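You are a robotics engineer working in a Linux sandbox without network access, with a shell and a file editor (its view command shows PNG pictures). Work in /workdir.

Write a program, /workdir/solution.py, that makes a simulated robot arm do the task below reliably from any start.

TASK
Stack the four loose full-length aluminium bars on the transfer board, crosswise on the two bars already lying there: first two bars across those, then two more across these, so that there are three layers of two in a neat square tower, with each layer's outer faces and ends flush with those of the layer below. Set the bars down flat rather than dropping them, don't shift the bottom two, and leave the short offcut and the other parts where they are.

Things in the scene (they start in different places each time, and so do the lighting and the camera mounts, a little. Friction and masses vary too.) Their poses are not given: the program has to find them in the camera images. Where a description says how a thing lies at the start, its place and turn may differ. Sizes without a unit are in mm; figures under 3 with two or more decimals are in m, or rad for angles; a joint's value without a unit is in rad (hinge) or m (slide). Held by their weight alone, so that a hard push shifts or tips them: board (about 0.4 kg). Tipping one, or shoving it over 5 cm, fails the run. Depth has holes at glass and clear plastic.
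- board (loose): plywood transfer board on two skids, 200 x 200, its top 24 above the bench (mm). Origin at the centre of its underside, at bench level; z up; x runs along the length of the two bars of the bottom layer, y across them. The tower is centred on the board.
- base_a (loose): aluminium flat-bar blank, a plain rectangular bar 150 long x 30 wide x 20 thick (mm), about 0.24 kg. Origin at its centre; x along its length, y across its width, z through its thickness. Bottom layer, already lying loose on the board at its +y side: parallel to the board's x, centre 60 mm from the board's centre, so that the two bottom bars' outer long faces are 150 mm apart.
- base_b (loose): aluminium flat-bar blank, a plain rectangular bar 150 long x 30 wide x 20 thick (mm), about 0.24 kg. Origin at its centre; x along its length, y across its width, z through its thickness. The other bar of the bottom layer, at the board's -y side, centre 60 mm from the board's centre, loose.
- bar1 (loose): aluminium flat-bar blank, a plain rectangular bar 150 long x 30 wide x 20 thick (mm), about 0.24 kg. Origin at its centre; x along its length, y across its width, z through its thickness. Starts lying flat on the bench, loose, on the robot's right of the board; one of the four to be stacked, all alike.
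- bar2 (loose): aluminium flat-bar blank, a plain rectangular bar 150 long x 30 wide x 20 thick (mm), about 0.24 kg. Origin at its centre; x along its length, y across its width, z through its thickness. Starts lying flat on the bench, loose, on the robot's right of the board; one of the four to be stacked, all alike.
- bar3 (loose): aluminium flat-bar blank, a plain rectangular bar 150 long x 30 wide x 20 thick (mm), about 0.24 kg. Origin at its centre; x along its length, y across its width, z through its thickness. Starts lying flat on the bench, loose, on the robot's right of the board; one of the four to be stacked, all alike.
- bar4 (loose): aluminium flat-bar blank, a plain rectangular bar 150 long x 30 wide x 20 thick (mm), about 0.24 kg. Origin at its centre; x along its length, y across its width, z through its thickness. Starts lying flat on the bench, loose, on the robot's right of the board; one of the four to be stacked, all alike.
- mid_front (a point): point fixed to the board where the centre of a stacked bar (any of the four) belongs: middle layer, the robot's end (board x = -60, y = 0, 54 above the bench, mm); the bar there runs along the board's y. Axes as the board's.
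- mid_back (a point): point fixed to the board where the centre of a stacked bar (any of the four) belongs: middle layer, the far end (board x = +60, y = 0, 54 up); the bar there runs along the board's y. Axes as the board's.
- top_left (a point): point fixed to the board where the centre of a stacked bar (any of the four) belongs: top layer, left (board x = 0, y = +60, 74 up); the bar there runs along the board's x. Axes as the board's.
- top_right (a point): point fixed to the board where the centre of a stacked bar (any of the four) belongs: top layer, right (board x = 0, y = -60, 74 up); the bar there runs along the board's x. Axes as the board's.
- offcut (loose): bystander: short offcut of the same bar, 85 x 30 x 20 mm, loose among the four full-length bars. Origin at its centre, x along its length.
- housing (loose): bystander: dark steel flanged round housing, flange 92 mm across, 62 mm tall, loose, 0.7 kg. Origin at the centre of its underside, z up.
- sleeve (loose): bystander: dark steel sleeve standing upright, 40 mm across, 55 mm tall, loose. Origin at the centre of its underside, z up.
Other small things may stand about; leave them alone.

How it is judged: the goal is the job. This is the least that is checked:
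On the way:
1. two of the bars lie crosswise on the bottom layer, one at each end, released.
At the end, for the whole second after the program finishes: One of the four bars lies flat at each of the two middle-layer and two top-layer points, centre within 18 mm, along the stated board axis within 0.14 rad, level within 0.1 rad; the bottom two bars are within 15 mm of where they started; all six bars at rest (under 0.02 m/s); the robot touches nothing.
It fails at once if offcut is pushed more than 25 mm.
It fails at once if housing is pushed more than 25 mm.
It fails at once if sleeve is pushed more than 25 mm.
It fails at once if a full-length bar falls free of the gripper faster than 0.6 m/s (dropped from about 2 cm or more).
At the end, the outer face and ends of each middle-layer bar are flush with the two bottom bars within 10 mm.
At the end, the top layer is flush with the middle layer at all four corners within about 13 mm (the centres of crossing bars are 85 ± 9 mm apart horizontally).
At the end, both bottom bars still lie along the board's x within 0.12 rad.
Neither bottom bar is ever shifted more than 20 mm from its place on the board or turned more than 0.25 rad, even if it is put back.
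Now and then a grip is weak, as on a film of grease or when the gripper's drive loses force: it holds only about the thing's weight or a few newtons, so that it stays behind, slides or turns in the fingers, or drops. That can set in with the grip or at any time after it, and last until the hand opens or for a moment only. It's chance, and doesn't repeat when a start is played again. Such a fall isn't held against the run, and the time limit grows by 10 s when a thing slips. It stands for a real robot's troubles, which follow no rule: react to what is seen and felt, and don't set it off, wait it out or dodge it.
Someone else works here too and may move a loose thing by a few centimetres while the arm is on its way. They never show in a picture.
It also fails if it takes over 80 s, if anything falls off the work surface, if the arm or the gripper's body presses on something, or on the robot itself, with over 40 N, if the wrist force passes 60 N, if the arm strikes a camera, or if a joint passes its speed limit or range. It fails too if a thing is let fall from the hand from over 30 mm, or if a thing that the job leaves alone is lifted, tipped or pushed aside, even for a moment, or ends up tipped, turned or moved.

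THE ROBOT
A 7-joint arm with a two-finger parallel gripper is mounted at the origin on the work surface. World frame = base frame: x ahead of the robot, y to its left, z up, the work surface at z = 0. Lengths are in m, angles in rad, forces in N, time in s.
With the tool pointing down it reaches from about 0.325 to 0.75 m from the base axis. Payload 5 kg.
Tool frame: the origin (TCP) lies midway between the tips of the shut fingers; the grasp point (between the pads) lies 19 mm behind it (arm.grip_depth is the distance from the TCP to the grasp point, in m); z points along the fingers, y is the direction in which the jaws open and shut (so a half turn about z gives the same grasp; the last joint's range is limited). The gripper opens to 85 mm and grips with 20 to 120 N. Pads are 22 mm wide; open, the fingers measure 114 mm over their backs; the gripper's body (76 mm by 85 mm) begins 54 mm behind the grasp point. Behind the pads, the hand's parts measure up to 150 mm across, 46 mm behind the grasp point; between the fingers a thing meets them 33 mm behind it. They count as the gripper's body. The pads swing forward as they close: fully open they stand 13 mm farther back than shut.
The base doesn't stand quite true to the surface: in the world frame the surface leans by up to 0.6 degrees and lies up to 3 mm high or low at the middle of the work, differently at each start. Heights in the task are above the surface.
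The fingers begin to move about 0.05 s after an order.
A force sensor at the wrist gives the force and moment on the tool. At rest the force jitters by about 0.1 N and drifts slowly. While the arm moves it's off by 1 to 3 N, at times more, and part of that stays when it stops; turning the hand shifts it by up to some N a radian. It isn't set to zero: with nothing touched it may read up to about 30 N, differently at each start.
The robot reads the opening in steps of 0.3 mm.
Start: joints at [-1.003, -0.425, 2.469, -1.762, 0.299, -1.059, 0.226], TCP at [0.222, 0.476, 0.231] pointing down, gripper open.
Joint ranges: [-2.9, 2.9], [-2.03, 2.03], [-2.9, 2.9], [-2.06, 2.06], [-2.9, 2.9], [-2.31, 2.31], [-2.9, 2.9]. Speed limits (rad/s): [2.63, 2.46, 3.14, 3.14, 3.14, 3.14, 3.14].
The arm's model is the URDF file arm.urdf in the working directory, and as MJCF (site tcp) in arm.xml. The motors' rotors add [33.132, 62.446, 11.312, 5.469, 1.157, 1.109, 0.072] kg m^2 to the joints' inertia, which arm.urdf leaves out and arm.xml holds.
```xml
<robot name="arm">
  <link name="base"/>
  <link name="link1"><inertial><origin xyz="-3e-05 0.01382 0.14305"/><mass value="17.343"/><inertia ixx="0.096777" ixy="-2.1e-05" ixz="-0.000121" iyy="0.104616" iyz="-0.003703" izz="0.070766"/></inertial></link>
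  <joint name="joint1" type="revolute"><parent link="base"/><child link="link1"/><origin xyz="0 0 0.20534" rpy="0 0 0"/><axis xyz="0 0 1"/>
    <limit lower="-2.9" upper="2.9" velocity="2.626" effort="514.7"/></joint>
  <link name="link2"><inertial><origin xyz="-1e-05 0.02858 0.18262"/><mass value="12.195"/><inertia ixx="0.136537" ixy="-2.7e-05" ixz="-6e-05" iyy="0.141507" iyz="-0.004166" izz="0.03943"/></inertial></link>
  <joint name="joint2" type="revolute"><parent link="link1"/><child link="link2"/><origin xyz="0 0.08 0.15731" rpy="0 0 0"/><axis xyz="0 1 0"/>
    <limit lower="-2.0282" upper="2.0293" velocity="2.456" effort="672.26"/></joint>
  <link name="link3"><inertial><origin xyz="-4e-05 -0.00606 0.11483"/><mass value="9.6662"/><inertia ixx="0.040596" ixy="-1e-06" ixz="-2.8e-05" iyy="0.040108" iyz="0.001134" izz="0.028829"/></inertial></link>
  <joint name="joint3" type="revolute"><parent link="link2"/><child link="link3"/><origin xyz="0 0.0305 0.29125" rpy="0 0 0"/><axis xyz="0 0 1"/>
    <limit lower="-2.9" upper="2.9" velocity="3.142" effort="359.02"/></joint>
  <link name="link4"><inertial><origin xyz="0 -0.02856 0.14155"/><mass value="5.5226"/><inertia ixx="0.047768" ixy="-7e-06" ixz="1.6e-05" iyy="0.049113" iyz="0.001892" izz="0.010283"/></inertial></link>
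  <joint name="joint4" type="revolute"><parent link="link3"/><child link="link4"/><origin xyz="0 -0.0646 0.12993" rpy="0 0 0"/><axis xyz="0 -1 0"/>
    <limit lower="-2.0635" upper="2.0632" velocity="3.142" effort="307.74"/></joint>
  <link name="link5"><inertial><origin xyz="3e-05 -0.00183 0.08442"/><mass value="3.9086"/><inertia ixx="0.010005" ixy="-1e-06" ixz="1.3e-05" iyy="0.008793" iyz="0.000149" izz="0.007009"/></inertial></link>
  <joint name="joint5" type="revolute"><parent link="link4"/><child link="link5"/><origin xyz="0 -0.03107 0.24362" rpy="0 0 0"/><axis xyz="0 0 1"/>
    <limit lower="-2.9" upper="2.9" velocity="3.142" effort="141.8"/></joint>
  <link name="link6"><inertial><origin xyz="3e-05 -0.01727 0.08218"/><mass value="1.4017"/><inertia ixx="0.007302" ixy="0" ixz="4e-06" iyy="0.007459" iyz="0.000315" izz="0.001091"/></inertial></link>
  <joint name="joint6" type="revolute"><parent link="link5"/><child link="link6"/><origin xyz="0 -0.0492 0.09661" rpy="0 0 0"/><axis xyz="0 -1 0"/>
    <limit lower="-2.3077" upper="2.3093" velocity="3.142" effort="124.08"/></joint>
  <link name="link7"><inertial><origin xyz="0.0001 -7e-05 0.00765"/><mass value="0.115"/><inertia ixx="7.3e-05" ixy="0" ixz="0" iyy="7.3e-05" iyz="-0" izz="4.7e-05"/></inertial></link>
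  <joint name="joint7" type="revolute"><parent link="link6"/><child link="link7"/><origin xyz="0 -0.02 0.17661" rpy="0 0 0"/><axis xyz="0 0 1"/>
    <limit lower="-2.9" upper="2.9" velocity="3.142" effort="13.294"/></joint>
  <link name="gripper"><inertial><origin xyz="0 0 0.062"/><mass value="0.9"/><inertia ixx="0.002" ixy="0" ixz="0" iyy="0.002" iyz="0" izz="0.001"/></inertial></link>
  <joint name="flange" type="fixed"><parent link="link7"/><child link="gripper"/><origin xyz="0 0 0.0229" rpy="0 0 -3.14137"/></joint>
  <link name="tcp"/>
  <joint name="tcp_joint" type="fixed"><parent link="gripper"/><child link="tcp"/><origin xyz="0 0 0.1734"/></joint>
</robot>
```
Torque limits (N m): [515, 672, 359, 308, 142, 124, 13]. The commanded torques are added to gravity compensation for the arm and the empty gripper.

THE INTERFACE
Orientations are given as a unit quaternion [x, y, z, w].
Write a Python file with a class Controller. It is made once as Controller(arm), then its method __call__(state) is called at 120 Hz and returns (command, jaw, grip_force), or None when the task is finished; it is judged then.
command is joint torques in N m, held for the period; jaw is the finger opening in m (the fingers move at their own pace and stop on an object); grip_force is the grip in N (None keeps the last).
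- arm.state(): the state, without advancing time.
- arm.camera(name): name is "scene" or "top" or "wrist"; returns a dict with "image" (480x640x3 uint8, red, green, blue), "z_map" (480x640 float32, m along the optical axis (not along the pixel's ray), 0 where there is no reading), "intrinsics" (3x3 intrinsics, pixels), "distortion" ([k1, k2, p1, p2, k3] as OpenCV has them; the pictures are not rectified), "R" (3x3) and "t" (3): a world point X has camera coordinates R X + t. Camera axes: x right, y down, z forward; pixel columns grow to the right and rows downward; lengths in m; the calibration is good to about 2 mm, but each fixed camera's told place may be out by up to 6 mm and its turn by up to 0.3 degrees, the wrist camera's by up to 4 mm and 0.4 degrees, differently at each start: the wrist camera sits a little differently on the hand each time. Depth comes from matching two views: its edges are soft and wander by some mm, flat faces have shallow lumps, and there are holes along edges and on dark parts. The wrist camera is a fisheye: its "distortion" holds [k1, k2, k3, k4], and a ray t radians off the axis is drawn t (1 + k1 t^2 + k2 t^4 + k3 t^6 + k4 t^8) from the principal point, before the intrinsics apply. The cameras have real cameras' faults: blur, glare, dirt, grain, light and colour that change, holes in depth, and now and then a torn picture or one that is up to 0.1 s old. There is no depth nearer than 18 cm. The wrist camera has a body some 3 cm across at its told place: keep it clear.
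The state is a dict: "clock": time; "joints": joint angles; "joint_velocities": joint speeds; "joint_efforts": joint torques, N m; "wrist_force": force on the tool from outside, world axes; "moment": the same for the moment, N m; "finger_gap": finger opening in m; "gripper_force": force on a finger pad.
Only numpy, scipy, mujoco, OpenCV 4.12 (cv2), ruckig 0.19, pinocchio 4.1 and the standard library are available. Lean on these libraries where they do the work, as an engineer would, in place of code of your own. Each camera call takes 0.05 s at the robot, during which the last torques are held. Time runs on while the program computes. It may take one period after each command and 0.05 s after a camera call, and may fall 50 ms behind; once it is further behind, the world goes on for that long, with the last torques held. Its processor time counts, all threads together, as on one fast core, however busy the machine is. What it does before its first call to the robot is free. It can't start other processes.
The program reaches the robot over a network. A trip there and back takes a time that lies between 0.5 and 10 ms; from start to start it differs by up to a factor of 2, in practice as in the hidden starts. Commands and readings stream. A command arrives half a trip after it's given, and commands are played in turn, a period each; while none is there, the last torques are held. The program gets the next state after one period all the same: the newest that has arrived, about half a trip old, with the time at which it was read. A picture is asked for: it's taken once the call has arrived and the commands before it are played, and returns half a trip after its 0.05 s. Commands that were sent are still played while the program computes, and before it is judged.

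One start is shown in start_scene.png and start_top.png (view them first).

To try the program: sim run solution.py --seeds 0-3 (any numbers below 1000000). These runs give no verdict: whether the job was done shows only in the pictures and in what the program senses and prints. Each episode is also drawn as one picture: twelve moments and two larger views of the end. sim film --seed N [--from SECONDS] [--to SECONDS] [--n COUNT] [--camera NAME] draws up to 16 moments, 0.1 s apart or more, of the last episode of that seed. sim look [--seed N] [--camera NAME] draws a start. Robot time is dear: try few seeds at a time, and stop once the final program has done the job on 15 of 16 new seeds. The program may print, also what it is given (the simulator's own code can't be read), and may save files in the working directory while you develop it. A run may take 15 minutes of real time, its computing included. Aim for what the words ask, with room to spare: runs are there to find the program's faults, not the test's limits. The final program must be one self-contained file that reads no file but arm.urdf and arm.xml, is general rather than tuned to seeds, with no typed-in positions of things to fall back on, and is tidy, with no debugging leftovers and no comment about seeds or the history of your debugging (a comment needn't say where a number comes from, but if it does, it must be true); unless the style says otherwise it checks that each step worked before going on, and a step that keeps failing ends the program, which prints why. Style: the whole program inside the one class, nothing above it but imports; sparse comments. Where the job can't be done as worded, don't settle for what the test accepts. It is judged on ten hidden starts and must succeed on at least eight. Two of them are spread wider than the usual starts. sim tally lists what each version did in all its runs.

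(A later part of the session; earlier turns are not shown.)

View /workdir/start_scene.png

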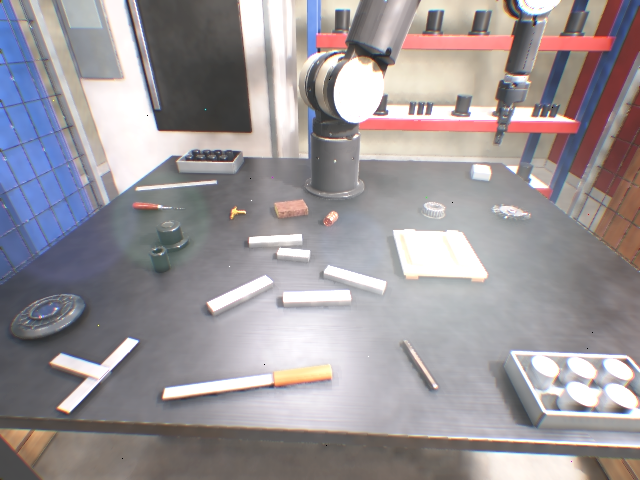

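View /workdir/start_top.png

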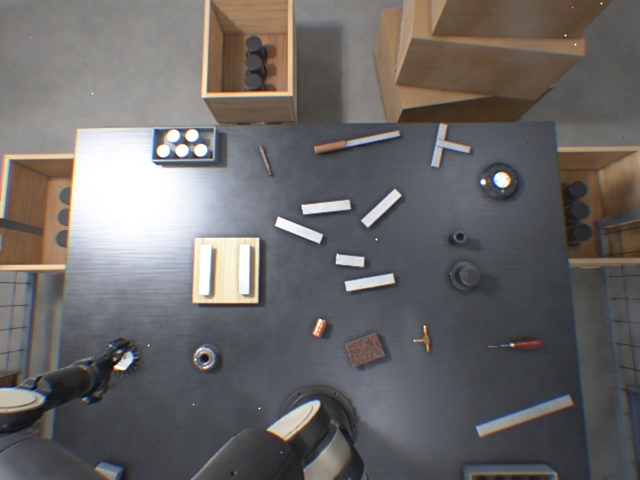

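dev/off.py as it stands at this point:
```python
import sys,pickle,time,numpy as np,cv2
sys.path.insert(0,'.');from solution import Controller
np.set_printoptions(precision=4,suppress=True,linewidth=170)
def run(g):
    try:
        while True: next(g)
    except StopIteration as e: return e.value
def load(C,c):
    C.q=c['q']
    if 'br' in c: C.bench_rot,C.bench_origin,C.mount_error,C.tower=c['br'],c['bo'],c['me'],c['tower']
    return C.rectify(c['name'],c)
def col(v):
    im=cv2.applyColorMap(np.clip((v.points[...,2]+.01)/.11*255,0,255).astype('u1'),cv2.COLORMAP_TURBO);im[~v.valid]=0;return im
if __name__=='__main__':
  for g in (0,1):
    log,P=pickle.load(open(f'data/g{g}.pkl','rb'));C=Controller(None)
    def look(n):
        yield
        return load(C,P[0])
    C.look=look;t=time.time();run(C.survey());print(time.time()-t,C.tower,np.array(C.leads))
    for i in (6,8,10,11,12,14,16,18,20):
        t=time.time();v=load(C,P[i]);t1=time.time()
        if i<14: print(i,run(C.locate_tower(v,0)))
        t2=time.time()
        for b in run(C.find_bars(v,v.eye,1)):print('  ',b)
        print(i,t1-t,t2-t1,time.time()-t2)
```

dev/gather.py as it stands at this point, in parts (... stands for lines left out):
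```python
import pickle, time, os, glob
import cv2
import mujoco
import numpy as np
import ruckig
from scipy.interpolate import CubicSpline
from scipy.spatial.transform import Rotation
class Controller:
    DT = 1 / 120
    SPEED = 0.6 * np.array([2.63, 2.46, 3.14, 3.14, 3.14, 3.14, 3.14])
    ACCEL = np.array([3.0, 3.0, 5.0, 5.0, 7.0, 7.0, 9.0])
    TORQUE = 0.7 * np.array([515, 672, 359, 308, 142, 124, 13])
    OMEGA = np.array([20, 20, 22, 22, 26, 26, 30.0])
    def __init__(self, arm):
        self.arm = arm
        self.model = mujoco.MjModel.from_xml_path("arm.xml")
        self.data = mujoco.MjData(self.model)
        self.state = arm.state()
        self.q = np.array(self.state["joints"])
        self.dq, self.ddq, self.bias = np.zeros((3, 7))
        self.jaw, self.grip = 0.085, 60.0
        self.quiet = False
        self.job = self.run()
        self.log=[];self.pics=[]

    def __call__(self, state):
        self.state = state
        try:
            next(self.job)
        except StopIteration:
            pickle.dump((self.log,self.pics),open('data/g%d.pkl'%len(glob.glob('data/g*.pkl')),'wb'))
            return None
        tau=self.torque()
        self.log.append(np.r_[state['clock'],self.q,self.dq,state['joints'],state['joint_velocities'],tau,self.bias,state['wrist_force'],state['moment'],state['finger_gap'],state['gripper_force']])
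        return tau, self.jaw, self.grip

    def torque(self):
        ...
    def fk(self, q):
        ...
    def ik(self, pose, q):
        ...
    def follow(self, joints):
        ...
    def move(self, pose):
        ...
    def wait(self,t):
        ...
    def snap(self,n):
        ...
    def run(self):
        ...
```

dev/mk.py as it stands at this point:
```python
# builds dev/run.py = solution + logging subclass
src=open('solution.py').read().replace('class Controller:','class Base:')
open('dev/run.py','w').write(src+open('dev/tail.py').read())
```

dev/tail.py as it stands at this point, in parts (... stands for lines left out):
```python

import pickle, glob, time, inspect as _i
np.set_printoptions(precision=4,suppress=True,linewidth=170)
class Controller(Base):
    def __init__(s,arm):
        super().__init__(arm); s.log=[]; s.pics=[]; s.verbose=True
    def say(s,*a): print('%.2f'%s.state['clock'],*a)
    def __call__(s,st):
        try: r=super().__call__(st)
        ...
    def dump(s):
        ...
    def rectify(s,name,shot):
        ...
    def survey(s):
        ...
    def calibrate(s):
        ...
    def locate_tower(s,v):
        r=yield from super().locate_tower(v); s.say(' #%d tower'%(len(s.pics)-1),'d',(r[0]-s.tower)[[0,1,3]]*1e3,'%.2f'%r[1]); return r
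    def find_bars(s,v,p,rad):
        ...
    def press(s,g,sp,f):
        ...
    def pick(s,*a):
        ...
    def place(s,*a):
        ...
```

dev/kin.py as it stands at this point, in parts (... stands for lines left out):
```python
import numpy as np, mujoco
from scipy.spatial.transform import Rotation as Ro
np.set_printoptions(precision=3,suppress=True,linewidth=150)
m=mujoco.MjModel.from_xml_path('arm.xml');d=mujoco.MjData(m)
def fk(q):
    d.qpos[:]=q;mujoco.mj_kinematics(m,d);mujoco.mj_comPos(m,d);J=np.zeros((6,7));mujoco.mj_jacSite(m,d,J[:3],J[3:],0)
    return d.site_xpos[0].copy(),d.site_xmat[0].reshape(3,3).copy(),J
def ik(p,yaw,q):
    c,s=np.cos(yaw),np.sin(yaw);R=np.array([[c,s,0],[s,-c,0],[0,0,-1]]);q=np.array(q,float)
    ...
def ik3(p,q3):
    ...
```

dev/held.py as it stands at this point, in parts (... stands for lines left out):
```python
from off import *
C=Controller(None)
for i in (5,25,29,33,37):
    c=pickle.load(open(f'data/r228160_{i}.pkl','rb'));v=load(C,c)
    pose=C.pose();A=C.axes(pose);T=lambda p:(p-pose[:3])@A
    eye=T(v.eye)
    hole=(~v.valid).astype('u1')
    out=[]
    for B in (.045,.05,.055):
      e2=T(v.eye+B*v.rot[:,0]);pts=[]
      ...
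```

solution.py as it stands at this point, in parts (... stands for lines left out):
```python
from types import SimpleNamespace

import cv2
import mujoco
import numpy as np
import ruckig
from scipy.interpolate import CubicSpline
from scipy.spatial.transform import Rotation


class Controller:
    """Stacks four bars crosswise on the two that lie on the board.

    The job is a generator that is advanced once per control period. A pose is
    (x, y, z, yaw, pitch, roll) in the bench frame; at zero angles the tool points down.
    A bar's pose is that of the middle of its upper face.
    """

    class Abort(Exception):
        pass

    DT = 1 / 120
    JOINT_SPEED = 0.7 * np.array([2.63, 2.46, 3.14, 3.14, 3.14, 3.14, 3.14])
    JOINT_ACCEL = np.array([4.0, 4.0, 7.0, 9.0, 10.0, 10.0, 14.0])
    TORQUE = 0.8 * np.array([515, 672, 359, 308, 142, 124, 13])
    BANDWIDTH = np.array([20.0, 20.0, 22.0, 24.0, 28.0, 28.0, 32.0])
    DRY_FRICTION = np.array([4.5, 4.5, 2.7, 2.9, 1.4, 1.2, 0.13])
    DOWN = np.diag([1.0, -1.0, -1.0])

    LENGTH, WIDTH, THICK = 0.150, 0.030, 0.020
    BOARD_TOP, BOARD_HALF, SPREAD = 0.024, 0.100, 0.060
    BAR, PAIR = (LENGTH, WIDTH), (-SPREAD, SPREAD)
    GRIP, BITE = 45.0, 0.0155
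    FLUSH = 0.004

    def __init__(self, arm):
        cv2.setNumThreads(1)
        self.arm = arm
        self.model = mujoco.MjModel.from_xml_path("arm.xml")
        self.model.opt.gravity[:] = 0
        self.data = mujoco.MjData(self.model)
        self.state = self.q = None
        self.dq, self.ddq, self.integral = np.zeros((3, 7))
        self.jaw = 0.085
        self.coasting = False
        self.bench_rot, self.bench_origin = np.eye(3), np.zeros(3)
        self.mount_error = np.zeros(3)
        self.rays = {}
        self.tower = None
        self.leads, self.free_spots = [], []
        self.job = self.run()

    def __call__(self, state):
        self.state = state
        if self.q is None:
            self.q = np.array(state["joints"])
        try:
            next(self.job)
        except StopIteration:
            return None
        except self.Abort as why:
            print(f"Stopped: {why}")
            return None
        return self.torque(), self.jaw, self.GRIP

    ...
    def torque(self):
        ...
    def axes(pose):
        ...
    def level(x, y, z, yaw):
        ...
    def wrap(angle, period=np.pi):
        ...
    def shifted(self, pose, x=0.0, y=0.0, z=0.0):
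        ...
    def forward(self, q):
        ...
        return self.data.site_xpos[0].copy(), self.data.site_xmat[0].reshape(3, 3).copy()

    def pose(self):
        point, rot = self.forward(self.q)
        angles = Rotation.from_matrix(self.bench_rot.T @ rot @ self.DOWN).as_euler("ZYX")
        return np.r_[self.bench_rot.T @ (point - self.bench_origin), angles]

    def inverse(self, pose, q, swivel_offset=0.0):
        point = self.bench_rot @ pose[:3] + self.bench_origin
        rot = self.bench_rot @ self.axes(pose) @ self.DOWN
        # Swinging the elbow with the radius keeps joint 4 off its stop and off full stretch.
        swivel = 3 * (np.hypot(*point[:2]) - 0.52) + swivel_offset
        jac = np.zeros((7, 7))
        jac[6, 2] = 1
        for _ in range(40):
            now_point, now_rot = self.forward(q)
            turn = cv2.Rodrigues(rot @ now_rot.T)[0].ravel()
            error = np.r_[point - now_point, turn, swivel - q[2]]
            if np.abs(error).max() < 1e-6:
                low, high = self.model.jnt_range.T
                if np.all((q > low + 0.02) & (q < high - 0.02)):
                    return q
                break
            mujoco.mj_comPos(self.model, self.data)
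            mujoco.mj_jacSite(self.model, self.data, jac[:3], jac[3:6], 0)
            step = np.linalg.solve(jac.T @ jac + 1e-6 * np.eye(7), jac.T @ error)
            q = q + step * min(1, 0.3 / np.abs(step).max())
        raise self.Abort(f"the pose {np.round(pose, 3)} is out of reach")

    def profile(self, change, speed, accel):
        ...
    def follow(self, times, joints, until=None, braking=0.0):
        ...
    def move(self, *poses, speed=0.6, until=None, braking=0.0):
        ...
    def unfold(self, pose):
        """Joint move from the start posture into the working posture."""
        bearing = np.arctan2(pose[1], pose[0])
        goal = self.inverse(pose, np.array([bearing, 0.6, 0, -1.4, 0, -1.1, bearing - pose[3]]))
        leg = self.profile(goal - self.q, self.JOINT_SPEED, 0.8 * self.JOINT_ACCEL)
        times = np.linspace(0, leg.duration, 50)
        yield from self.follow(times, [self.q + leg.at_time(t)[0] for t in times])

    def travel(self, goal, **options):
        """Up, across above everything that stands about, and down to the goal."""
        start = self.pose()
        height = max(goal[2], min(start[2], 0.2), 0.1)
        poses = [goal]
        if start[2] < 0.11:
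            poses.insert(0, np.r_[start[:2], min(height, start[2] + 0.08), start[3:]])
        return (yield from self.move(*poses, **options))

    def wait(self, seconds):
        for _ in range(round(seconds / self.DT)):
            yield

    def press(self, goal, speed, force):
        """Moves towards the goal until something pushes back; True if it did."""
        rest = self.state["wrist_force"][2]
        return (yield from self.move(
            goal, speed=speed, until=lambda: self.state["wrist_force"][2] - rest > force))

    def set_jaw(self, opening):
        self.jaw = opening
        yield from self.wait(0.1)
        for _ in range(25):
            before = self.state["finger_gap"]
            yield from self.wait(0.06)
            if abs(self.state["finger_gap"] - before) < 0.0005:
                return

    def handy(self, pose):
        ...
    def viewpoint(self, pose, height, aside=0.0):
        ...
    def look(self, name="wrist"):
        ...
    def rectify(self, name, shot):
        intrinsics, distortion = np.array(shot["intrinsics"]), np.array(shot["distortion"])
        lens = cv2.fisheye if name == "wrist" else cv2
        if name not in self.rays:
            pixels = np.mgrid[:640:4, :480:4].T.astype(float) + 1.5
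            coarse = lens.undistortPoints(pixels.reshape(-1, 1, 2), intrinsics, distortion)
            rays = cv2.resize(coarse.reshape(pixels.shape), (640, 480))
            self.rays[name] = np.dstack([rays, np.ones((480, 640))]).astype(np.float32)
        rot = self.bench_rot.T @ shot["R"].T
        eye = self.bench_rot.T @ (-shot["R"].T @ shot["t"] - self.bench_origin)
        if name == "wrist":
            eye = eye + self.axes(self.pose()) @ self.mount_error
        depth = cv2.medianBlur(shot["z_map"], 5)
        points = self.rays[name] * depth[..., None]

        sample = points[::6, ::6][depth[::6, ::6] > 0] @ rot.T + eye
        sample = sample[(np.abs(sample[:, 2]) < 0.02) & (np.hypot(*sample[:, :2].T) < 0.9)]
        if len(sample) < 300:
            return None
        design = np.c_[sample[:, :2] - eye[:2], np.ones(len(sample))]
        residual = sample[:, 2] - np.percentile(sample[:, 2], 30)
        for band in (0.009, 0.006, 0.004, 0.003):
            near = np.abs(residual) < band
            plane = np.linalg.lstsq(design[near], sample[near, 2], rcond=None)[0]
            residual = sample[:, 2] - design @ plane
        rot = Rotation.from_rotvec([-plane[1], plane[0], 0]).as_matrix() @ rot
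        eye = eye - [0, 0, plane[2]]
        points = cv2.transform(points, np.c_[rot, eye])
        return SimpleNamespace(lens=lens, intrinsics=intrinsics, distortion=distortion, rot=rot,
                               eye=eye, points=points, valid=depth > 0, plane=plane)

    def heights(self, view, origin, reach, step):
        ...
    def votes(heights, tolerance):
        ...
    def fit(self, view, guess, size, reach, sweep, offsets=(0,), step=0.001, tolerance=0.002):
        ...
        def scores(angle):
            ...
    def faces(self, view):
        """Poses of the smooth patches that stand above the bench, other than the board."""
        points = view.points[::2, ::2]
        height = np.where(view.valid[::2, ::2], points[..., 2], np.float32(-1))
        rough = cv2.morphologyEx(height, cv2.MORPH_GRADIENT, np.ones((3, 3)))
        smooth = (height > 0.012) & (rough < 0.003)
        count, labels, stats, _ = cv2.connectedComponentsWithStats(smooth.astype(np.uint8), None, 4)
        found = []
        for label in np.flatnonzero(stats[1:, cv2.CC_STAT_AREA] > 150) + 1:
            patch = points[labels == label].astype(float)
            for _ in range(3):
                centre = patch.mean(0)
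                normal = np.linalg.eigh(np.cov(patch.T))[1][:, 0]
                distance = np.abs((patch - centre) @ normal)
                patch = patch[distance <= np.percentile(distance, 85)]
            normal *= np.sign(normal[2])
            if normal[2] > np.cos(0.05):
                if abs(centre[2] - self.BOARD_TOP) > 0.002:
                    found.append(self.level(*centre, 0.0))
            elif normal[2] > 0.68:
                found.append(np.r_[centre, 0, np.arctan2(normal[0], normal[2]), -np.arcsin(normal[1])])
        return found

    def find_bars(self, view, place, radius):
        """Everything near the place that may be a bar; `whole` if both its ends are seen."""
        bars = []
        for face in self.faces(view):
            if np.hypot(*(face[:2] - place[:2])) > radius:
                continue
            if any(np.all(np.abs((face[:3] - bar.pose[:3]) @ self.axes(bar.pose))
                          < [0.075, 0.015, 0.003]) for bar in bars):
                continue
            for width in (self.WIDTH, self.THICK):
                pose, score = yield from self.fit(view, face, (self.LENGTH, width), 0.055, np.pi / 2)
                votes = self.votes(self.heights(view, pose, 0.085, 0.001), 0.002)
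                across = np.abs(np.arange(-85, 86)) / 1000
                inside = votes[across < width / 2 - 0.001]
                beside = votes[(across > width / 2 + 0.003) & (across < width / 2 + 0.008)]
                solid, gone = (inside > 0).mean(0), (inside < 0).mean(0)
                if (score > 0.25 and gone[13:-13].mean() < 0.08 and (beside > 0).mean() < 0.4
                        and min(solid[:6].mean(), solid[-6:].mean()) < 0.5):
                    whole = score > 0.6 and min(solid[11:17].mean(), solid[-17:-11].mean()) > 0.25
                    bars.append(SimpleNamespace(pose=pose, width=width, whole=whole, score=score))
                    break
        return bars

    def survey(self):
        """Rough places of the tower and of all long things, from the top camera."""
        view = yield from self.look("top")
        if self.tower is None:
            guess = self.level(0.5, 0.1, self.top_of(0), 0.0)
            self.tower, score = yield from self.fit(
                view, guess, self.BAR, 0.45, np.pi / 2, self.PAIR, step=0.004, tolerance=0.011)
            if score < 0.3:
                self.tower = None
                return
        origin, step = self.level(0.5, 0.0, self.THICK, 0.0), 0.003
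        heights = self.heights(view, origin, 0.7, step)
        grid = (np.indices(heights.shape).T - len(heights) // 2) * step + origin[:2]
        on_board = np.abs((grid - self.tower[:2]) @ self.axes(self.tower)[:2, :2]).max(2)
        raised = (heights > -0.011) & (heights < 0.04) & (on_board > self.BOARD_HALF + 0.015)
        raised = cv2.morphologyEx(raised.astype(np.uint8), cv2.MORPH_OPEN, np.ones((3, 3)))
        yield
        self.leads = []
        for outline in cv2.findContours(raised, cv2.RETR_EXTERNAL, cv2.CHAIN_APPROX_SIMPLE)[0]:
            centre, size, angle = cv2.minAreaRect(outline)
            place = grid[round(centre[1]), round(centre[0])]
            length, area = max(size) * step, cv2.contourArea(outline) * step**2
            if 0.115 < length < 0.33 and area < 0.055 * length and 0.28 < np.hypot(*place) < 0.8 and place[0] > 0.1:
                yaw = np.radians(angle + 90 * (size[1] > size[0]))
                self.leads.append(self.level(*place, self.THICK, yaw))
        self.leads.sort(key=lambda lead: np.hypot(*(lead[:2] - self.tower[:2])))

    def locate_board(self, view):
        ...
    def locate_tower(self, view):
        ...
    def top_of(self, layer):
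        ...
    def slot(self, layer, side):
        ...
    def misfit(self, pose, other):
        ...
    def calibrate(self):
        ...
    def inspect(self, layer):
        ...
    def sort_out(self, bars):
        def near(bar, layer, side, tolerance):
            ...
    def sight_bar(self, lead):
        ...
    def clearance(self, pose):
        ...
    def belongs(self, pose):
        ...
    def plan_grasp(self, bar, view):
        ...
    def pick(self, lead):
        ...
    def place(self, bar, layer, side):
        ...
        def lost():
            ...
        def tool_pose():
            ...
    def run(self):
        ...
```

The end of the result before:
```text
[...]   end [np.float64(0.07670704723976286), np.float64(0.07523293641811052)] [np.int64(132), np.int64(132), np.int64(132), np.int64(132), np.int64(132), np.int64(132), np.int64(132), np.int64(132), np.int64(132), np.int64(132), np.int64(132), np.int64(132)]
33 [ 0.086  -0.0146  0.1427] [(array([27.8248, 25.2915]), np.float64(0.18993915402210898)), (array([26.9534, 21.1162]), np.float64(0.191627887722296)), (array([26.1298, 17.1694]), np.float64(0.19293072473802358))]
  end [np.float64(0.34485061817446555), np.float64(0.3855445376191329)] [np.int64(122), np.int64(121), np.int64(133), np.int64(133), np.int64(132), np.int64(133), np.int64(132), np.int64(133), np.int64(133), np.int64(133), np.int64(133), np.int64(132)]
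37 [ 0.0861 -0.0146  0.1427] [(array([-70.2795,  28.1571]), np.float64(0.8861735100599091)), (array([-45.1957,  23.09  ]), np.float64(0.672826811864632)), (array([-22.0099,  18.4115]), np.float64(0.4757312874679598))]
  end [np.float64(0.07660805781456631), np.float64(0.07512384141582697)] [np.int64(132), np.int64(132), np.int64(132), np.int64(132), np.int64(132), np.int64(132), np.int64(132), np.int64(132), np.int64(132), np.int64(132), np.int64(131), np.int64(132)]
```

```bash
cd /workdir; cat > dev/env.py <<'E'
from off import *
C=Controller(None)
for z in (0.004,.05,.08,.125,.19,.215,.25):
    ok=[]
    for r in np.arange(.2,.82,.005):
        try: q=C.inverse(C.level(r,0,z,0),np.array([0,.6,0,-1.4,0,-1.1,0]));ok.append((r,q))
        except C.Abort: pass
    print(z,'%.3f %.3f'%(ok[0][0],ok[-1][0]),len(ok),ok[0][1],ok[-1][1],'clamp %.3f'%np.sqrt(.765**2-(z+.01)**2))
E
python dev/env.py
```

```text
0.004 0.300 0.770 95 [ 0.5579  0.9319 -0.66   -2.0377  1.1055 -0.5832 -0.9052] [-0.1161  1.2961  0.75   -0.5132 -0.7209 -1.4612  0.2271] clamp 0.765
0.05 0.310 0.770 93 [ 0.5843  0.7723 -0.63   -2.0358  0.8151 -0.6003 -0.6164] [-0.0949  1.2597  0.75   -0.4395 -0.7063 -1.5514  0.1992] clamp 0.763
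0.08 0.310 0.765 92 [ 0.6121  0.6767 -0.63   -2.0393  0.6686 -0.6375 -0.4706] [-0.1055  1.202   0.735  -0.4868 -0.6758 -1.5657  0.2134] clamp 0.760
0.125 0.305 0.760 92 [ 0.6668  0.5372 -0.645  -2.0388  0.4861 -0.7189 -0.2857] [-0.0808  1.1683  0.72   -0.4104 -0.6545 -1.6541  0.1862] clamp 0.753
0.19 0.280 0.745 94 [ 0.8266  0.3284 -0.72   -2.0382  0.2814 -0.8724 -0.0503] [-0.0589  1.097   0.675  -0.3628 -0.6008 -1.7519  0.1683] clamp 0.738
0.215 0.265 0.735 95 [ 0.9361  0.2314 -0.765  -2.0398  0.1976 -0.9428  0.0673] [-0.0715  1.0358  0.645  -0.4307 -0.5532 -1.7481  0.1861] clamp 0.731
0.25 0.245 0.725 97 [ 1.1502  0.0597 -0.825  -2.035   0.05   -1.0666  0.3017] [-0.0376  1.0286  0.615  -0.3257 -0.5381 -1.8391  0.1548] clamp 0.719
```

```bash
cd /workdir; python - <<'E'
s=open('solution.py').read()
s=s.replace('''    GRIP, BITE = 45.0, 0.0155
    FLUSH = 0.004
''','''    FLUSH = 0.004
    BITE, HOVER = 0.0155, 0.060
    LIGHT_GRIP, FIRM_GRIP = 28.0, 60.0
    STEREO_BASE = 0.055
''')
s=s.replace("        self.jaw = 0.085\n","        self.jaw, self.grip = 0.085, self.LIGHT_GRIP\n").replace("self.jaw, self.GRIP","self.jaw, self.grip")
s=s.replace('''        self.tower = None
        self.leads, self.free_spots = [], []
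''','''        self.tower = self.tower_on_board = None
        self.layer, self.seated = 1, [(0, -1), (0, 1)]
        self.strays, self.leads, self.free_spots = [], [], []
''')
s=s.replace('''    class Abort(Exception):
        pass
''','''    class Abort(Exception):
        """The job cannot go on."""

    class Setback(Exception):
        """A step failed, and may be tried again."""
''')
s=s.replace("def inverse(self, pose, q, swivel_offset=0.0):","def inverse(self, pose, q):")
s=s.replace("        swivel = 3 * (np.hypot(*point[:2]) - 0.52) + swivel_offset\n","        stretch = np.hypot(*point[:2]) - 0.52\n        swivel = 3 * stretch + 12 * stretch**3\n")
a=s.index("    def travel(");b=s.index("    def wait(")
s=s[:a]+'''    def travel(self, goal, **options):
        """Goes to a goal above the work, rising first if the hand is low."""
        start = self.pose()
        rise = min(goal[2] - start[2], 0.085)
        lift = [start + [0, 0, rise, 0, 0, 0]] if start[2] < 0.11 and rise > 0.005 else []
        return (yield from self.move(*lift, goal, **options))

'''+s[b:]
a=s.index("    def press(");b=s.index("    def set_jaw(")
s=s[:a]+'''    def lower(self, *stages):
        """Goes to each (pose, speed) in turn until something pushes back; True if it did."""
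        rest = self.state["wrist_force"][2]
        for pose, speed in stages:
            if (yield from self.move(
                    pose, speed=speed, until=lambda: self.state["wrist_force"][2] - rest > 10)):
                return True
        return False

'''+s[b:]
s=s.replace("eye=eye, points=points, valid=depth > 0, plane=plane)","eye=eye, points=points, valid=depth > 0, plane=plane, shot=shot)")
s=s.replace("smooth = (height > 0.012)","smooth = (height > 0.016)")
a=s.index("    # The job")
s=s[:a]+'''    def locate_held(self, view):
        """The held bar's pose in the hand, or None.

        The bar is too near to have depth, so it is read from the hole that it leaves. The hole's
        left rim is the bar's edge as the right-hand stereo eye sees it; its top rim is its end.
        """
        hand = self.pose()
        axes = self.axes(hand)
        eye = (view.eye - hand[:3]) @ axes
        other_eye = eye + self.STEREO_BASE * view.rot[:, 0] @ axes
        inner = (axes @ [0.03, 0, self.BITE] + hand[:3] - view.eye) @ view.rot
        column, row = (view.intrinsics @ inner / inner[2])[:2].astype(int)
        if view.valid[row, column - 15:column + 15].any():
            return None

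        def rim(valid, points):
            """Where the hole ends on each line of pixels, coming from the line's far end."""
            last = valid.shape[1] - 1 - valid[:, ::-1].argmax(1)
            return (points[np.arange(len(last)), last][valid.any(1)] - hand[:3]) @ axes

        lines = np.s_[row - 70:row:3, :column]
        rays = rim(view.valid[lines], view.points[lines]) - other_eye
        lines = np.s_[:row, column - 25:column + 25:3]
        end_rays = rim(view.valid[lines].T, view.points[lines].swapaxes(0, 1)) - eye
        if min(len(rays), len(end_rays)) < 12:
            return None
        edge = other_eye + rays * ((self.WIDTH / 2 - other_eye[1]) / rays[:, 1:2])
        slope, height = siegelslopes(edge[:, 2], edge[:, 0])
        if abs(slope) < 0.08:
            slope, height = 0.0, np.median(edge[:, 2])
        top = np.array([0, 0, height, 0, -np.arctan(slope), 0])
        start, rays = (eye - top[:3]) @ self.axes(top), end_rays @ self.axes(top)
        end = min(np.median(start[0] + (z - start[2]) * rays[:, 0] / rays[:, 2])
                  for z in (0, -self.THICK))
        if abs(end - self.LENGTH / 2) > 0.034 or not -0.005 < height < 0.03:
            return None
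        return self.shifted(top, x=end - self.LENGTH / 2)

    # The job

    def top_of(self, layer):
        return self.BOARD_TOP + (layer + 1) * self.THICK

    def slot(self, layer, side):
        centre = self.level(*self.tower[:2], self.top_of(layer), self.tower[3] + layer * np.pi / 2)
        return self.shifted(centre, y=side * self.SPREAD)

    def centre_line(self, pose, frame):
        """Points from end to end of a bar, in the axes of another pose."""
        line = pose[:3] + np.outer(np.linspace(-0.5, 0.5, 11), self.LENGTH * self.axes(pose)[:, 0])
        return (line - frame[:3]) @ self.axes(frame)

    def lies_at(self, pose, target, across, along):
        line = self.centre_line(pose, target)
        return abs(line[:, 0].mean()) < along and np.all(np.abs(line[:, 1:]) < [across, 0.004])

    def is_stacked(self, pose):
        return any(self.lies_at(pose, self.slot(*key), 0.02, 0.04) for key in self.seated)

    def calibrate(self):
        """Two opposite views of the tower give the bench's lean and the camera's mount error."""
        bearing = np.arctan2(self.tower[1], self.tower[0])
        yaws = [bearing + np.pi / 2, bearing - np.pi / 2]
        yield from self.unfold(self.viewpoint(self.level(*self.tower[:3], yaws[0]), 0.19))
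        sightings = []
        for aside in (0.0, 0.0, 0.03, -0.03, -0.03, 0.03):
            yaw = yaws[len(sightings) % 2]
            yield from self.move(self.viewpoint(self.level(*self.tower[:3], yaw), 0.19, aside))
            view = yield from self.look()
            tower, score = yield from self.fit(view, self.tower, self.BAR, 0.06, 0.4, self.PAIR)
            if score > 0.3:
                self.tower = tower
            if score < 0.55:
                continue
            board, _ = yield from self.locate_board(view)
            offset = np.r_[(tower - board)[:3] @ self.axes(board), tower[3] - board[3]]
            sightings.append((board[:3], offset, view.plane, view.eye[:2]))
            if len(sightings) > 1:
                boards, offsets, planes, eyes = np.array(sightings[-2:], object).T
                error = (boards[0] - boards[1]) / 2 @ self.axes(self.level(0, 0, 0, yaw))
                if np.linalg.norm(error) < 0.006:
                    break
        else:
            raise self.Abort("the wrist camera gets no steady view of the bottom bars")
        self.mount_error, self.tower_on_board, plane = error, offsets.mean(), planes.mean()
        # The bench is within 3 mm of zero and within 4 mm of what the camera says.
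        middle = np.array([0.55, 0.0])
        seen = plane[2] + plane[:2] @ (middle - eyes.mean())
        height = (max(seen - 0.004, -0.003) + min(seen + 0.004, 0.003)) / 2
        self.bench_rot = Rotation.from_rotvec([plane[1], -plane[0], 0]).as_matrix()
        self.bench_origin = np.array([0, 0, height - plane[:2] @ middle])
        self.tower, _ = yield from self.locate_tower(self.rectify("wrist", view.shot))

    def inspect(self):
        """Looks at the tower: which slots are filled flush, and what else lies on the board."""
        for aside in (0.0, 0.0, 0.03, -0.03):
            yaw = self.pose()[3] + self.wrap(self.tower[3] - self.pose()[3], np.pi / 2)
            centre = self.handy(self.level(*self.tower[:3], yaw))
            yield from self.travel(self.viewpoint(centre, self.top_of(self.layer) + 0.125, aside))
            view = yield from self.look()
            tower, score = yield from self.locate_tower(view)
            if score < 0.1:
                continue
            moved, self.tower = np.hypot(*(tower - self.tower)[:2]), tower
            if moved > 0.015:
                continue
            bars = yield from self.find_bars(view, tower, 0.16)
            known = len(self.seated)
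            self.sort_out(bars)
            if len(self.seated) + len(self.strays) >= known:
                return
        if score < 0.1 or moved > 0.015:
            raise self.Abort("the tower is not to be seen")

    def sort_out(self, bars):
        before, self.seated = self.seated, [(0, -1), (0, 1)]
        bars = [bar for bar in bars if not self.is_stacked(bar.pose)]
        for self.layer in (1, 2):
            for key in ((self.layer, -1), (self.layer, 1)):
                # The ends of a bar that was found flush may be hidden under the next layer.
                across, along = (0.006, 0.016) if key in before else (self.FLUSH, self.FLUSH)
                if any(self.lies_at(bar.pose, self.slot(*key), across, along if not bar.whole else across)
                       for bar in bars):
                    self.seated.append(key)
            if len(self.seated) < 2 * self.layer + 2:
                break
        self.strays = sorted((bar.pose for bar in bars if not self.is_stacked(bar.pose)
                              and bar.pose[2] > self.BOARD_TOP + 0.01), key=lambda pose: -pose[2])

    def sight_bar(self, lead):
        """Hovers over the lead until a whole bar is in plain view there."""
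        for attempt, aside in enumerate((0.0, 0.0, 0.03, -0.03)):
            lead = self.handy(lead)
            height = max(lead[2], self.THICK) + (0.13 if attempt else 0.10)
            yield from self.travel(self.viewpoint(lead, height, aside))
            view = yield from self.look()
            bars = yield from self.find_bars(view, lead, 0.15 if attempt else 0.10)
            bars = [bar for bar in bars if not self.is_stacked(bar.pose)]
            if bars:
                bar = min(bars, key=lambda bar: np.linalg.norm((bar.pose - lead)[:3] * [1, 1, 3]))
                if bar.whole:
                    return bar, view
                lead = bar.pose
            elif attempt:
                break
        raise self.Setback("no whole bar lies where one was expected")

    def plan_grasp(self, bar, view):
        """The grip nearest the middle, and the widest opening, with room for the fingers."""
        pose = self.handy(bar.pose)
        points = view.points[::2, ::2][view.valid[::2, ::2]]
        x, y, z = ((points - pose[:3]) @ self.axes(pose)).T
        tall = (z > 0.002 - self.BITE) & (np.abs(y) > bar.width / 2 + 0.004) & (np.abs(x) < 0.08)
        x, y, z = x[tall], np.abs(y[tall]), z[tall]
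        finger = np.interp(z + self.BITE, [0.0, 0.035, 0.065], [0.017, 0.020, 0.045])
        for shift in (0.0, 0.013, -0.013, 0.026, -0.026):
            for play in (0.030, 0.018, 0.010):
                opening = bar.width + play
                if np.sum((np.abs(x - shift) < 0.016) & (y < opening / 2 + finger)) < 6:
                    bar.in_hand = self.level(-shift, 0, self.BITE, 0)
                    return self.shifted(pose, x=shift, z=-self.BITE), opening
        raise self.Setback("there is no room for the fingers beside a bar")

    def pick(self, lead):
        self.jaw = self.WIDTH + 0.030
        for _ in range(3):
            bar, view = yield from self.sight_bar(lead)
            grasp, opening = self.plan_grasp(bar, view)
            self.jaw, lead = opening, bar.pose
            above = self.shifted(grasp, z=0.07)
            yield from self.move(above)
            view = yield from self.look()
            again, score = yield from self.fit(view, bar.pose, (self.LENGTH, bar.width), 0.03, 0.1)
            if score < 0.1 or not self.lies_at(again, bar.pose, 0.004, 0.008):
                continue
            blocked = yield from self.lower((self.shifted(grasp, z=self.BITE + 0.002), 0.3),
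                                            (grasp, 0.04))
            if not blocked:
                yield from self.set_jaw(0.0)
                if abs(self.state["finger_gap"] - bar.width) < 0.004:
                    if opening > bar.width + 0.025 and bar.pose[2] < bar.thickness + 0.003:
                        self.free_spots.append(self.level(*bar.pose[:2], 0.0, bar.pose[3]))
                    return bar
                yield from self.set_jaw(opening)
            yield from self.move(above)
        raise self.Setback("a bar could not be gripped")

    def slipped(self, bar):
        return abs(self.state["finger_gap"] - bar.width) > 0.005

    def carry(self, bar, goal):
        """Moves the held bar, and stops if it slips from the fingers."""
        self.grip = self.FIRM_GRIP
        if (yield from self.travel(goal, speed=0.45, until=lambda: self.slipped(bar), braking=0.3)):
            yield from self.check_grip(bar)
            yield from self.travel(goal, speed=0.45)

    def check_grip(self, bar):
        if self.slipped(bar):
            yield from self.set_jaw(0.0)
            if self.state["finger_gap"] < 0.008:
                raise self.Setback("a bar slipped from the fingers")
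            bar.width, bar.in_hand = self.state["finger_gap"], None

    def hand_for(self, bar, target):
        """The hand's pose that has the held bar level at the target."""
        hand = self.shifted(target, *(-bar.in_hand[:3] @ self.axes(bar.in_hand)))
        hand[4] = np.clip(-bar.in_hand[4], -0.3, 0.3)
        return hand

    def set_down(self, bar, hand, margin):
        """Lowers the bar, slowly over the last `margin`, and lets go once it is borne."""
        def raised(height):
            return hand + [0, 0, height, 0, 0, 0]

        self.grip = self.LIGHT_GRIP
        borne = yield from self.lower((raised(margin), 0.25), (raised(0.003), 0.025),
                                      (raised(-0.001), 0.008), (raised(-0.004), 0.008))
        if not borne:
            yield from self.check_grip(bar)
        yield from self.set_jaw(bar.width + 0.016)

    def stack(self, bar, side):
        """Carries the bar over a slot and sets it down; False if it is held too badly for that."""
        yaw = self.handy(self.slot(self.layer, side))[3]

        def target():
            slot = self.slot(self.layer, side)
            return self.level(*slot[:3], yaw + self.wrap(slot[3] - yaw))

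        for _ in range(3):
            yield from self.carry(bar, self.hand_for(bar, target()) + [0, 0, self.HOVER, 0, 0, 0])
            view = yield from self.look()
            tower, score = yield from self.locate_tower(view)
            yield from self.check_grip(bar)
            if bar.in_hand is None:
                return False
            moved = np.abs(tower - self.tower)[[0, 1, 3]] / [0.003, 0.003, 0.03]
            if score < 0.1 or moved.max() < 1:
                break
            self.tower = tower
        seen = self.locate_held(view)
        if seen is None:
            bar.in_hand = None
            return False
        if seen[4] != 0 or np.any(np.abs(seen - bar.in_hand)[[0, 2]] > [0.0015, 0.006]):
            bar.in_hand = seen
            yield from self.move(self.hand_for(bar, target()) + [0, 0, 0.03, 0, 0, 0])
        yield from self.set_down(bar, self.hand_for(bar, target()), 0.016)
        return True

    def set_aside(self, bar):
        """Puts the held bar on a free spot of the bench, to be gripped anew."""
        spot = self.free_spots.pop() if self.free_spots else bar.pose
        hand = self.handy(self.level(*spot[:2], bar.thickness - self.BITE, spot[3]))
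        yield from self.carry(bar, self.level(*hand[:2], max(self.pose()[2], 0.12), hand[3]))
        yield from self.set_down(bar, hand, 0.016 if bar.in_hand is not None else 0.04)
        self.leads.insert(0, self.level(*spot[:2], self.THICK, spot[3]))

    def open_sides(self, bar):
        """The layer's empty slots that no other bar blocks, in the order to fill them."""
        others = [pose for pose in self.strays if not self.lies_at(pose, bar.pose, 0.02, 0.04)]
        sides = [side for side in (-1, 1) if (self.layer, side) not in self.seated and not any(
            np.any(np.all(np.abs(self.centre_line(pose, self.slot(self.layer, side)))[:, :2]
                          < [0.1, 0.05], 1)) for pose in others)]
        return sorted(sides, reverse=not self.strays,
                      key=lambda side: np.hypot(*(self.slot(self.layer, side) - bar.pose)[:2]))

    def next_lead(self):
        if self.strays:
            return self.strays[0]
        if not self.leads:
            yield from self.travel(self.level(0.25, 0.45, 0.22, 0.5))
            yield from self.survey()
        if not self.leads:
            raise self.Setback("no loose bar is to be seen")
        return self.leads.pop(0)

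    def move_one_bar(self):
        lead = yield from self.next_lead()
        bar = yield from self.pick(lead)
        sides = self.open_sides(bar)
        try:
            if not (bar.width == self.WIDTH and sides and (yield from self.stack(bar, sides[0]))):
                yield from self.set_aside(bar)
        except self.Setback:
            hand = self.pose()
            self.leads.insert(0, self.level(*hand[:2], self.THICK, hand[3]))
            raise

    def run(self):
        for _ in range(3):
            if self.tower is None:
                yield from self.survey()
        if self.tower is None:
            raise self.Abort("the board with its two bars is not to be seen")
        yield from self.calibrate()
        best, idle_rounds = 0, 0
        while len(self.seated) < 6:
            trouble = "a bar does not end up flush"
            try:
                yield from self.move_one_bar()
            except self.Setback as why:
                trouble = why
                print(f"Setback: {why}")
            self.jaw, self.grip = min(self.state["finger_gap"] + 0.03, 0.06), self.LIGHT_GRIP
            if self.strays or np.hypot(*(self.pose() - self.tower)[:2]) < 0.25:
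                yield from self.inspect()
            idle_rounds = 0 if len(self.seated) > best else idle_rounds + 1
            best = max(best, len(self.seated))
            if idle_rounds > 5:
                raise self.Abort(f"no progress: {trouble}")
        print("The tower is complete.")
'''
s=s.replace("from scipy.spatial.transform import Rotation\n","from scipy.spatial.transform import Rotation\nfrom scipy.stats import siegelslopes\n")
s=s.replace("for width in (self.WIDTH, self.THICK):","for width, thickness in ((self.WIDTH, self.THICK), (self.THICK, self.WIDTH)):").replace("SimpleNamespace(pose=pose, width=width, whole=whole, score=score)","SimpleNamespace(pose=pose, width=width, thickness=thickness, whole=whole, score=score)")
open('solution.py','w').write(s)
t=open('dev/tail.py').read()
a=t.index("    def find_bars")
t=t[:a]+'''    def sort_out(s,bars):
        super().sort_out(bars);o=[]
        for b in bars:
            for k in s.seated:
                if s.lies_at(b.pose,s.slot(*k),.02,.04):
                    L=s.centre_line(b.pose,s.slot(*k))*1e3
                    if k[0]>0 and b.whole: o.append('%s al %.1f ac %.1f'%(k,L[:,0].mean(),abs(L[:,1]).max()))
                    break
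            else: o.append('OTHER %s w%.2f %s %.2f'%(b.pose,b.width,b.whole,b.score))
        s.say('   inspect',len(s.seated),o)
    def find_bars(s,v,p,rad):
        r=yield from super().find_bars(v,p,rad)
        if rad<.16: s.say(' #%d lead'%(len(s.pics)-1),p[:2],['%s%s%s %.2f'%((b.pose-p)[:2]*1e3,'' if b.whole else ' part','' if b.width>.025 and not b.pose[4:].any() else ' ODD %s %s'%(b.width,b.pose),b.score) for b in r])
        return r
    def locate_held(s,v):
        r=super().locate_held(v); s.say('   held',None if r is None else r[[0,2,4]]*1e3); return r
    def lower(s,*st):
        r=yield from super().lower(*st)
        if r or len(st)>2: s.say('   touch',r,'%.1f'%((s.pose()-st[-1][0])[2]*1e3-4*(len(st)>2)))
        return r
    def set_aside(s,b):
        s.say('ASIDE'); yield from super().set_aside(b)
'''
t=t.replace("s.say(' #%d tower'%(len(s.pics)-1),'d',(r[0]-s.tower)[[0,1,3]]*1e3,'%.2f'%r[1]); return r","d=(r[0]-s.tower)[[0,1,3]]*1e3\n        if (abs(d)>[1.2,1.2,12]).any() or r[1]<.15: s.say(' #%d tower'%(len(s.pics)-1),'d',d,'%.2f'%r[1])\n        return r").replace("precision=4","precision=3")
open('dev/tail.py','w').write(t)
E
cat > dev/held.py <<'E'
from off import *
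C=Controller(None)
for i in (5,25,29,33,37,4,6,38):
    c=pickle.load(open(f'data/r228160_{i}.pkl','rb'));v=load(C,c);print(i,C.locate_held(v))
E
python dev/held.py; python dev/env.py; python dev/mk.py
```

```text
5 [ 0.0007  0.      0.0162  0.     -0.      0.    ]
25 [ 0.0003  0.      0.0167  0.     -0.      0.    ]
29 [ 0.0003  0.      0.0161  0.     -0.      0.    ]
33 [ 0.      0.      0.0179  0.     -0.      0.    ]
37 [ 0.0003  0.      0.017   0.     -0.      0.    ]
4 None
6 None
38 None
0.004 0.285 0.775 99 [ 0.6402  1.0853 -0.8607 -2.0345  1.3372 -0.7607 -1.1109] [-0.1898  1.2962  0.964  -0.5757 -0.9153 -1.4993  0.2749] clamp 0.765
0.05 0.285 0.775 99 [ 0.6877  0.9275 -0.8607 -2.0388  1.1115 -0.7435 -0.9009] [-0.165   1.2542  0.964  -0.5037 -0.8957 -1.582   0.2425] clamp 0.763
0.08 0.285 0.770 98 [ 0.7254  0.8233 -0.8607 -2.0369  0.9564 -0.7486 -0.7482] [-0.1725  1.1993  0.9375 -0.5411 -0.8501 -1.5979  0.2556] clamp 0.760
0.125 0.275 0.765 99 [ 0.8185  0.6935 -0.9115 -2.0391  0.7812 -0.8002 -0.5677] [-0.1358  1.1643  0.9115 -0.4485 -0.8192 -1.6833  0.2162] clamp 0.753
0.19 0.245 0.745 101 [ 1.0623  0.5303 -1.0746 -2.0393  0.5923 -0.9218 -0.3345] [-0.1374  1.0444  0.8117 -0.5164 -0.6864 -1.7143  0.2327] clamp 0.738
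0.215 0.230 0.740 103 [ 1.2184  0.4594 -1.1627 -2.0395  0.5145 -0.9741 -0.2107] [-0.1025  1.0426  0.7878 -0.4219 -0.6766 -1.7827  0.1988] clamp 0.731
0.25 0.230 0.725 100 [ 1.4889  0.1919 -1.1627 -2.0259  0.2035 -1.0478  0.2301] [-0.0974  0.9788  0.7184 -0.4537 -0.5955 -1.8006  0.2031] clamp 0.719
```

```bash
cd /workdir; python - <<'E'
s=open('solution.py').read()
a=s.index("    def lower(");b=s.index("    def set_jaw(")
s=s[:a]+'''    def lower(self, stages, bar=None):
        """Goes to each (pose, speed) in turn; True if a touch or a slip of the bar stops it."""
        rest = self.state["wrist_force"][2]

        def stop():
            return self.state["wrist_force"][2] - rest > 10 or (bar and self.slipped(bar))

        for pose, speed in stages:
            if (yield from self.move(pose, speed=speed, until=stop, braking=0.1 * (speed > 0.1))):
                return True
        return False

'''+s[b:]
s=s.replace('''self.lower((self.shifted(grasp, z=self.BITE + 0.002), 0.3),
                                            (grasp, 0.04))''','''self.lower([(self.shifted(grasp, z=self.BITE + 0.002), 0.3),
                                             (grasp, 0.04)])''')
s=s.replace('''        borne = yield from self.lower((raised(margin), 0.25), (raised(0.003), 0.025),
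                                      (raised(-0.001), 0.008), (raised(-0.004), 0.008))
        if not borne:
            yield from self.check_grip(bar)
''','''        stages = [(raised(margin), 0.25), (raised(0.002), 0.025), (raised(-0.004), 0.008)]
        while (yield from self.lower(stages, bar)) and self.slipped(bar):
            yield from self.check_grip(bar)
            stages = stages[1:] if len(stages) > 2 else stages
''')
s=s.replace("            self.jaw, self.grip = min(self.state[\"finger_gap\"] + 0.03, 0.06), self.LIGHT_GRIP\n","")
s=s.replace("        self.jaw = self.WIDTH + 0.030\n","        self.jaw, self.grip = self.WIDTH + 0.030, self.LIGHT_GRIP\n")
open('solution.py','w').write(s)
t=open('dev/tail.py').read()
t=t.replace("def lower(s,*st)","def lower(s,st,bar=None)").replace("lower(*st)","lower(st,bar)")
open('dev/tail.py','w').write(t)
E
python dev/mk.py; rm data/r*; sim run dev/run.py --seeds 2-5
```

```text
seed 2: ran (40.43 s)
  peaks (forces smoothed over 0.04 s; joint_speed as a share of its limit): {'wrist_N': 36.54, 'joint_speed': 0.7}; upsets: ['bar1 was moved 19 mm at 5.9 s']
  printed:
    0.22 survey [ 0.523  0.322  0.044 -0.395  0.     0.   ] [(0.578, 0.012, 1.512), (0.419, -0.138, 0.918), (0.692, -0.129, 1.816), (0.563, -0.18, 1.723)]
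    4.23  #3 tower d [ 1.468 -0.443  1.176] 0.66
    4.23 calib [ 3.324 -1.231  0.   ] [ 0.     0.    -0.001] [0.002 0.007 1.   ] [ -0.173   0.641  20.    -12.223]
    5.47  #4 lead [0.578 0.012] ['[-3.516  8.332] 0.90']
    9.97    held [-0.43  16.063 -0.   ]
    11.37    touch True 0.3
    12.84    inspect 3 ['(1, 1) al -0.1 ac 0.6']
    14.43  #8 lead [ 0.419 -0.138] ['[ 2.129 10.848] 0.91']
    18.47    held [ 0.158 15.255 -0.   ]
    19.88    touch True 0.1
    21.43    inspect 4 ['(1, -1) al 0.3 ac 1.0', '(1, 1) al -0.3 ac 1.2']
    23.31  #12 lead [ 0.692 -0.129] ['[ 2.316 11.012] 0.90']
    27.50  #14 tower d [-1.246  1.109 -2.188] 0.34
    27.50    held [ 0.654 16.583 -0.   ]
    28.90    touch True 0.3
    30.48    inspect 5 ['(2, -1) al -0.6 ac 1.8']
    32.02  #16 lead [ 0.563 -0.18 ] ['[12.342 -1.57 ] 0.92']
    36.12    held [ 0.221 15.73  -0.   ]
    37.52    touch True 0.3
    39.12    inspect 6 ['(2, -1) al -2.3 ac 1.6', '(2, 1) al -0.8 ac 0.8', 'OTHER [ 0.505  0.237  0.025 -0.399 -0.001  0.138] w0.02 False 0.38']
    The tower is complete.
    data/r230898.pkl
seed 3: ran (40.05 s)
  peaks (forces smoothed over 0.04 s; joint_speed as a share of its limit): {'wrist_N': 39.71, 'joint_speed': 0.7}; upsets: ['bar1 was moved 25 mm at 1.7 s']
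  printed:
    0.22 survey [0.475 0.241 0.044 0.093 0.    0.   ] [(0.476, 0.003, 1.798), (0.581, 0.003, 1.782), (0.401, -0.159, 1.215), (0.581, -0.222, 1.409)]
    4.35  #3 tower d [ 2.828  0.815 -0.281] 0.66
    4.35 calib [-0.131 -1.078  0.   ] [ 0.     0.    -0.005] [0.01  0.003 1.   ] [ 0.151 -0.6   20.    -0.169]
    5.47  #4 lead [0.476 0.003] ['[9.54  1.776] 0.94']
    9.10    held [ 0.006 15.166 -0.   ]
    10.49    touch True 0.3
    12.07    inspect 3 ['(1, -1) al -0.2 ac 1.1']
    13.21  #8 lead [0.581 0.003] ['[ 0.14  25.134] 0.91']
    17.82    held [ 0.197 15.356 -0.   ]
    19.23    touch True 0.2
    20.92    inspect 4 ['(1, -1) al -0.4 ac 0.6', '(1, 1) al 0.6 ac 1.1']
    22.43  #12 lead [ 0.401 -0.159] ['[11.691  2.711] 0.91']
    26.74  #14 tower d [-1.351 -0.038 -0.492] 0.33
    26.74    held [-0.131 15.791 -0.   ]
    28.15    touch True 0.2
    29.67    inspect 5 ['(2, -1) al -1.2 ac 2.1']
    31.66  #16 lead [ 0.581 -0.222] ['[12.756  5.129] 0.89', '[-104.308  -66.734] part 0.53']
    35.70    held [-0.322 14.686 -0.   ]
    37.12    touch True 0.1
    38.75    inspect 6 ['(2, -1) al -0.9 ac 1.9', '(2, 1) al 0.8 ac 0.9']
    The tower is complete.
    data/r230897.pkl
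seed 4: ran (45.19 s)
  peaks (forces smoothed over 0.04 s; joint_speed as a share of its limit): {'wrist_N': 38.26, 'joint_speed': 0.7}
  printed:
    0.22 survey [ 0.538  0.314  0.044 -0.441  0.     0.   ] [(0.56, -0.066, 1.637), (0.653, -0.069, 1.373), (0.368, -0.222, 1.736), (0.536, -0.378, 1.477)]
    4.22  #3 tower d [-3.22  -0.485  0.658] 0.65
    4.22 calib [-0.618 -1.781  0.   ] [0.    0.    0.003] [-0.006 -0.002  1.   ] [ 0.523 -0.322 20.     1.731]
    5.62  #4 lead [ 0.56  -0.066] ['[85.083 -5.244] 0.94', '[-4.511  1.06 ] 0.90']
    10.05    held [ 0.091 14.478 -0.   ]
    11.47    touch True 0.1
    12.95    inspect 3 ['(1, 1) al 0.0 ac 2.5']
    14.32  #8 lead [ 0.653 -0.069] ['[-3.879 -3.392] 0.92']
    18.21  #10 tower d [ 0.8   -1.208  0.998] 0.25
    18.21    held [-0.407 13.561 -0.   ]
    19.62    touch True 0.1
    21.17    inspect 4 ['(1, -1) al 0.2 ac 0.6', '(1, 1) al 0.1 ac 1.5']
    23.09  #12 lead [ 0.368 -0.222] ['[-2.156 -0.111] 0.92']
    27.73  #14 tower d [-1.808  0.656 -0.653] 0.33
    27.73    held [ 0.417 15.288 -0.   ]
    29.15    touch True 0.1
    30.58  #15 tower d [-1.258  0.518  3.698] 0.35
    30.72    inspect 5 ['(2, -1) al -1.3 ac 2.6']
    32.58  #16 lead [ 0.536 -0.378] ['[-5.414 -2.944] 0.91']
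    Setback: a bar slipped from the fingers
    36.42  #18 lead [ 0.531 -0.38 ] ['[-1.622 -1.775] 0.91']
    40.92    held [ 0.467 14.558 -0.   ]
    42.34    touch True 0.1
    43.89    inspect 6 ['(2, -1) al -1.7 ac 2.4', '(2, 1) al -1.4 ac 0.9']
    The tower is complete.
    data/r231159.pkl
seed 5: ran (38.92 s)
  peaks (forces smoothed over 0.04 s; joint_speed as a share of its limit): {'wrist_N': 36.21, 'joint_speed': 0.7}
  printed:
    0.22 survey [ 0.609  0.245  0.044 -0.236  0.     0.   ] [(0.65, -0.102, 2.055), (0.476, -0.081, 1.532), (0.584, -0.195, 1.543), (0.413, -0.207, 1.951)]
    4.17  #3 tower d [-1.36   5.354  0.596] 0.64
    4.17 calib [-2.132 -0.797  0.   ] [0. 0. 0.] [-0.     0.009  1.   ] [-1.687  0.96  20.    -1.931]
    5.50  #4 lead [ 0.65  -0.102] ['[-1.369  9.43 ] 0.89']
    9.72    held [-0.018 14.268 -0.   ]
    11.15    touch True 0.1
    12.63    inspect 3 ['(1, 1) al 0.4 ac 2.0']
    13.92  #8 lead [ 0.476 -0.081] ['[ 1.081 10.66 ] 0.91']
    17.71    held [-0.638 13.478 -0.   ]
    19.11    touch True 0.3
    20.72    inspect 4 ['(1, 1) al -0.3 ac 2.0', '(1, -1) al -0.4 ac 0.7']
    22.21  #12 lead [ 0.584 -0.195] ['[ 4.743 10.95 ] 0.91']
    26.58  #14 tower d [-1.74   0.731 -0.649] 0.34
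    26.58    held [-0.803 14.192 -0.   ]
    28.01    touch True 0.1
    29.59    inspect 5 ['(2, -1) al 0.2 ac 2.5']
    31.05  #16 lead [ 0.413 -0.207] ['[-1.386  8.672] 0.92']
    35.01  #18 tower d [-1.243 -0.535  1.475] 0.21
    35.01    held [-0.281 10.019 -0.   ]
    36.05    touch True 3.6
    37.62    inspect 6 ['(2, 1) al -0.5 ac 0.6', '(2, -1) al 0.3 ac 2.2', 'OTHER [ 0.601  0.169  0.025 -0.212 -0.002  0.094] w0.03 False 0.27']
    The tower is complete.
    data/r230900.pkl
seed 2 drawn, picture: /workdir/pics/film_10_2.png
seed 3 drawn, picture: /workdir/pics/film_10_3.png
seed 4 drawn, picture: /workdir/pics/film_10_4.png
seed 5 drawn, picture: /workdir/pics/film_10_5.png
4 run
```

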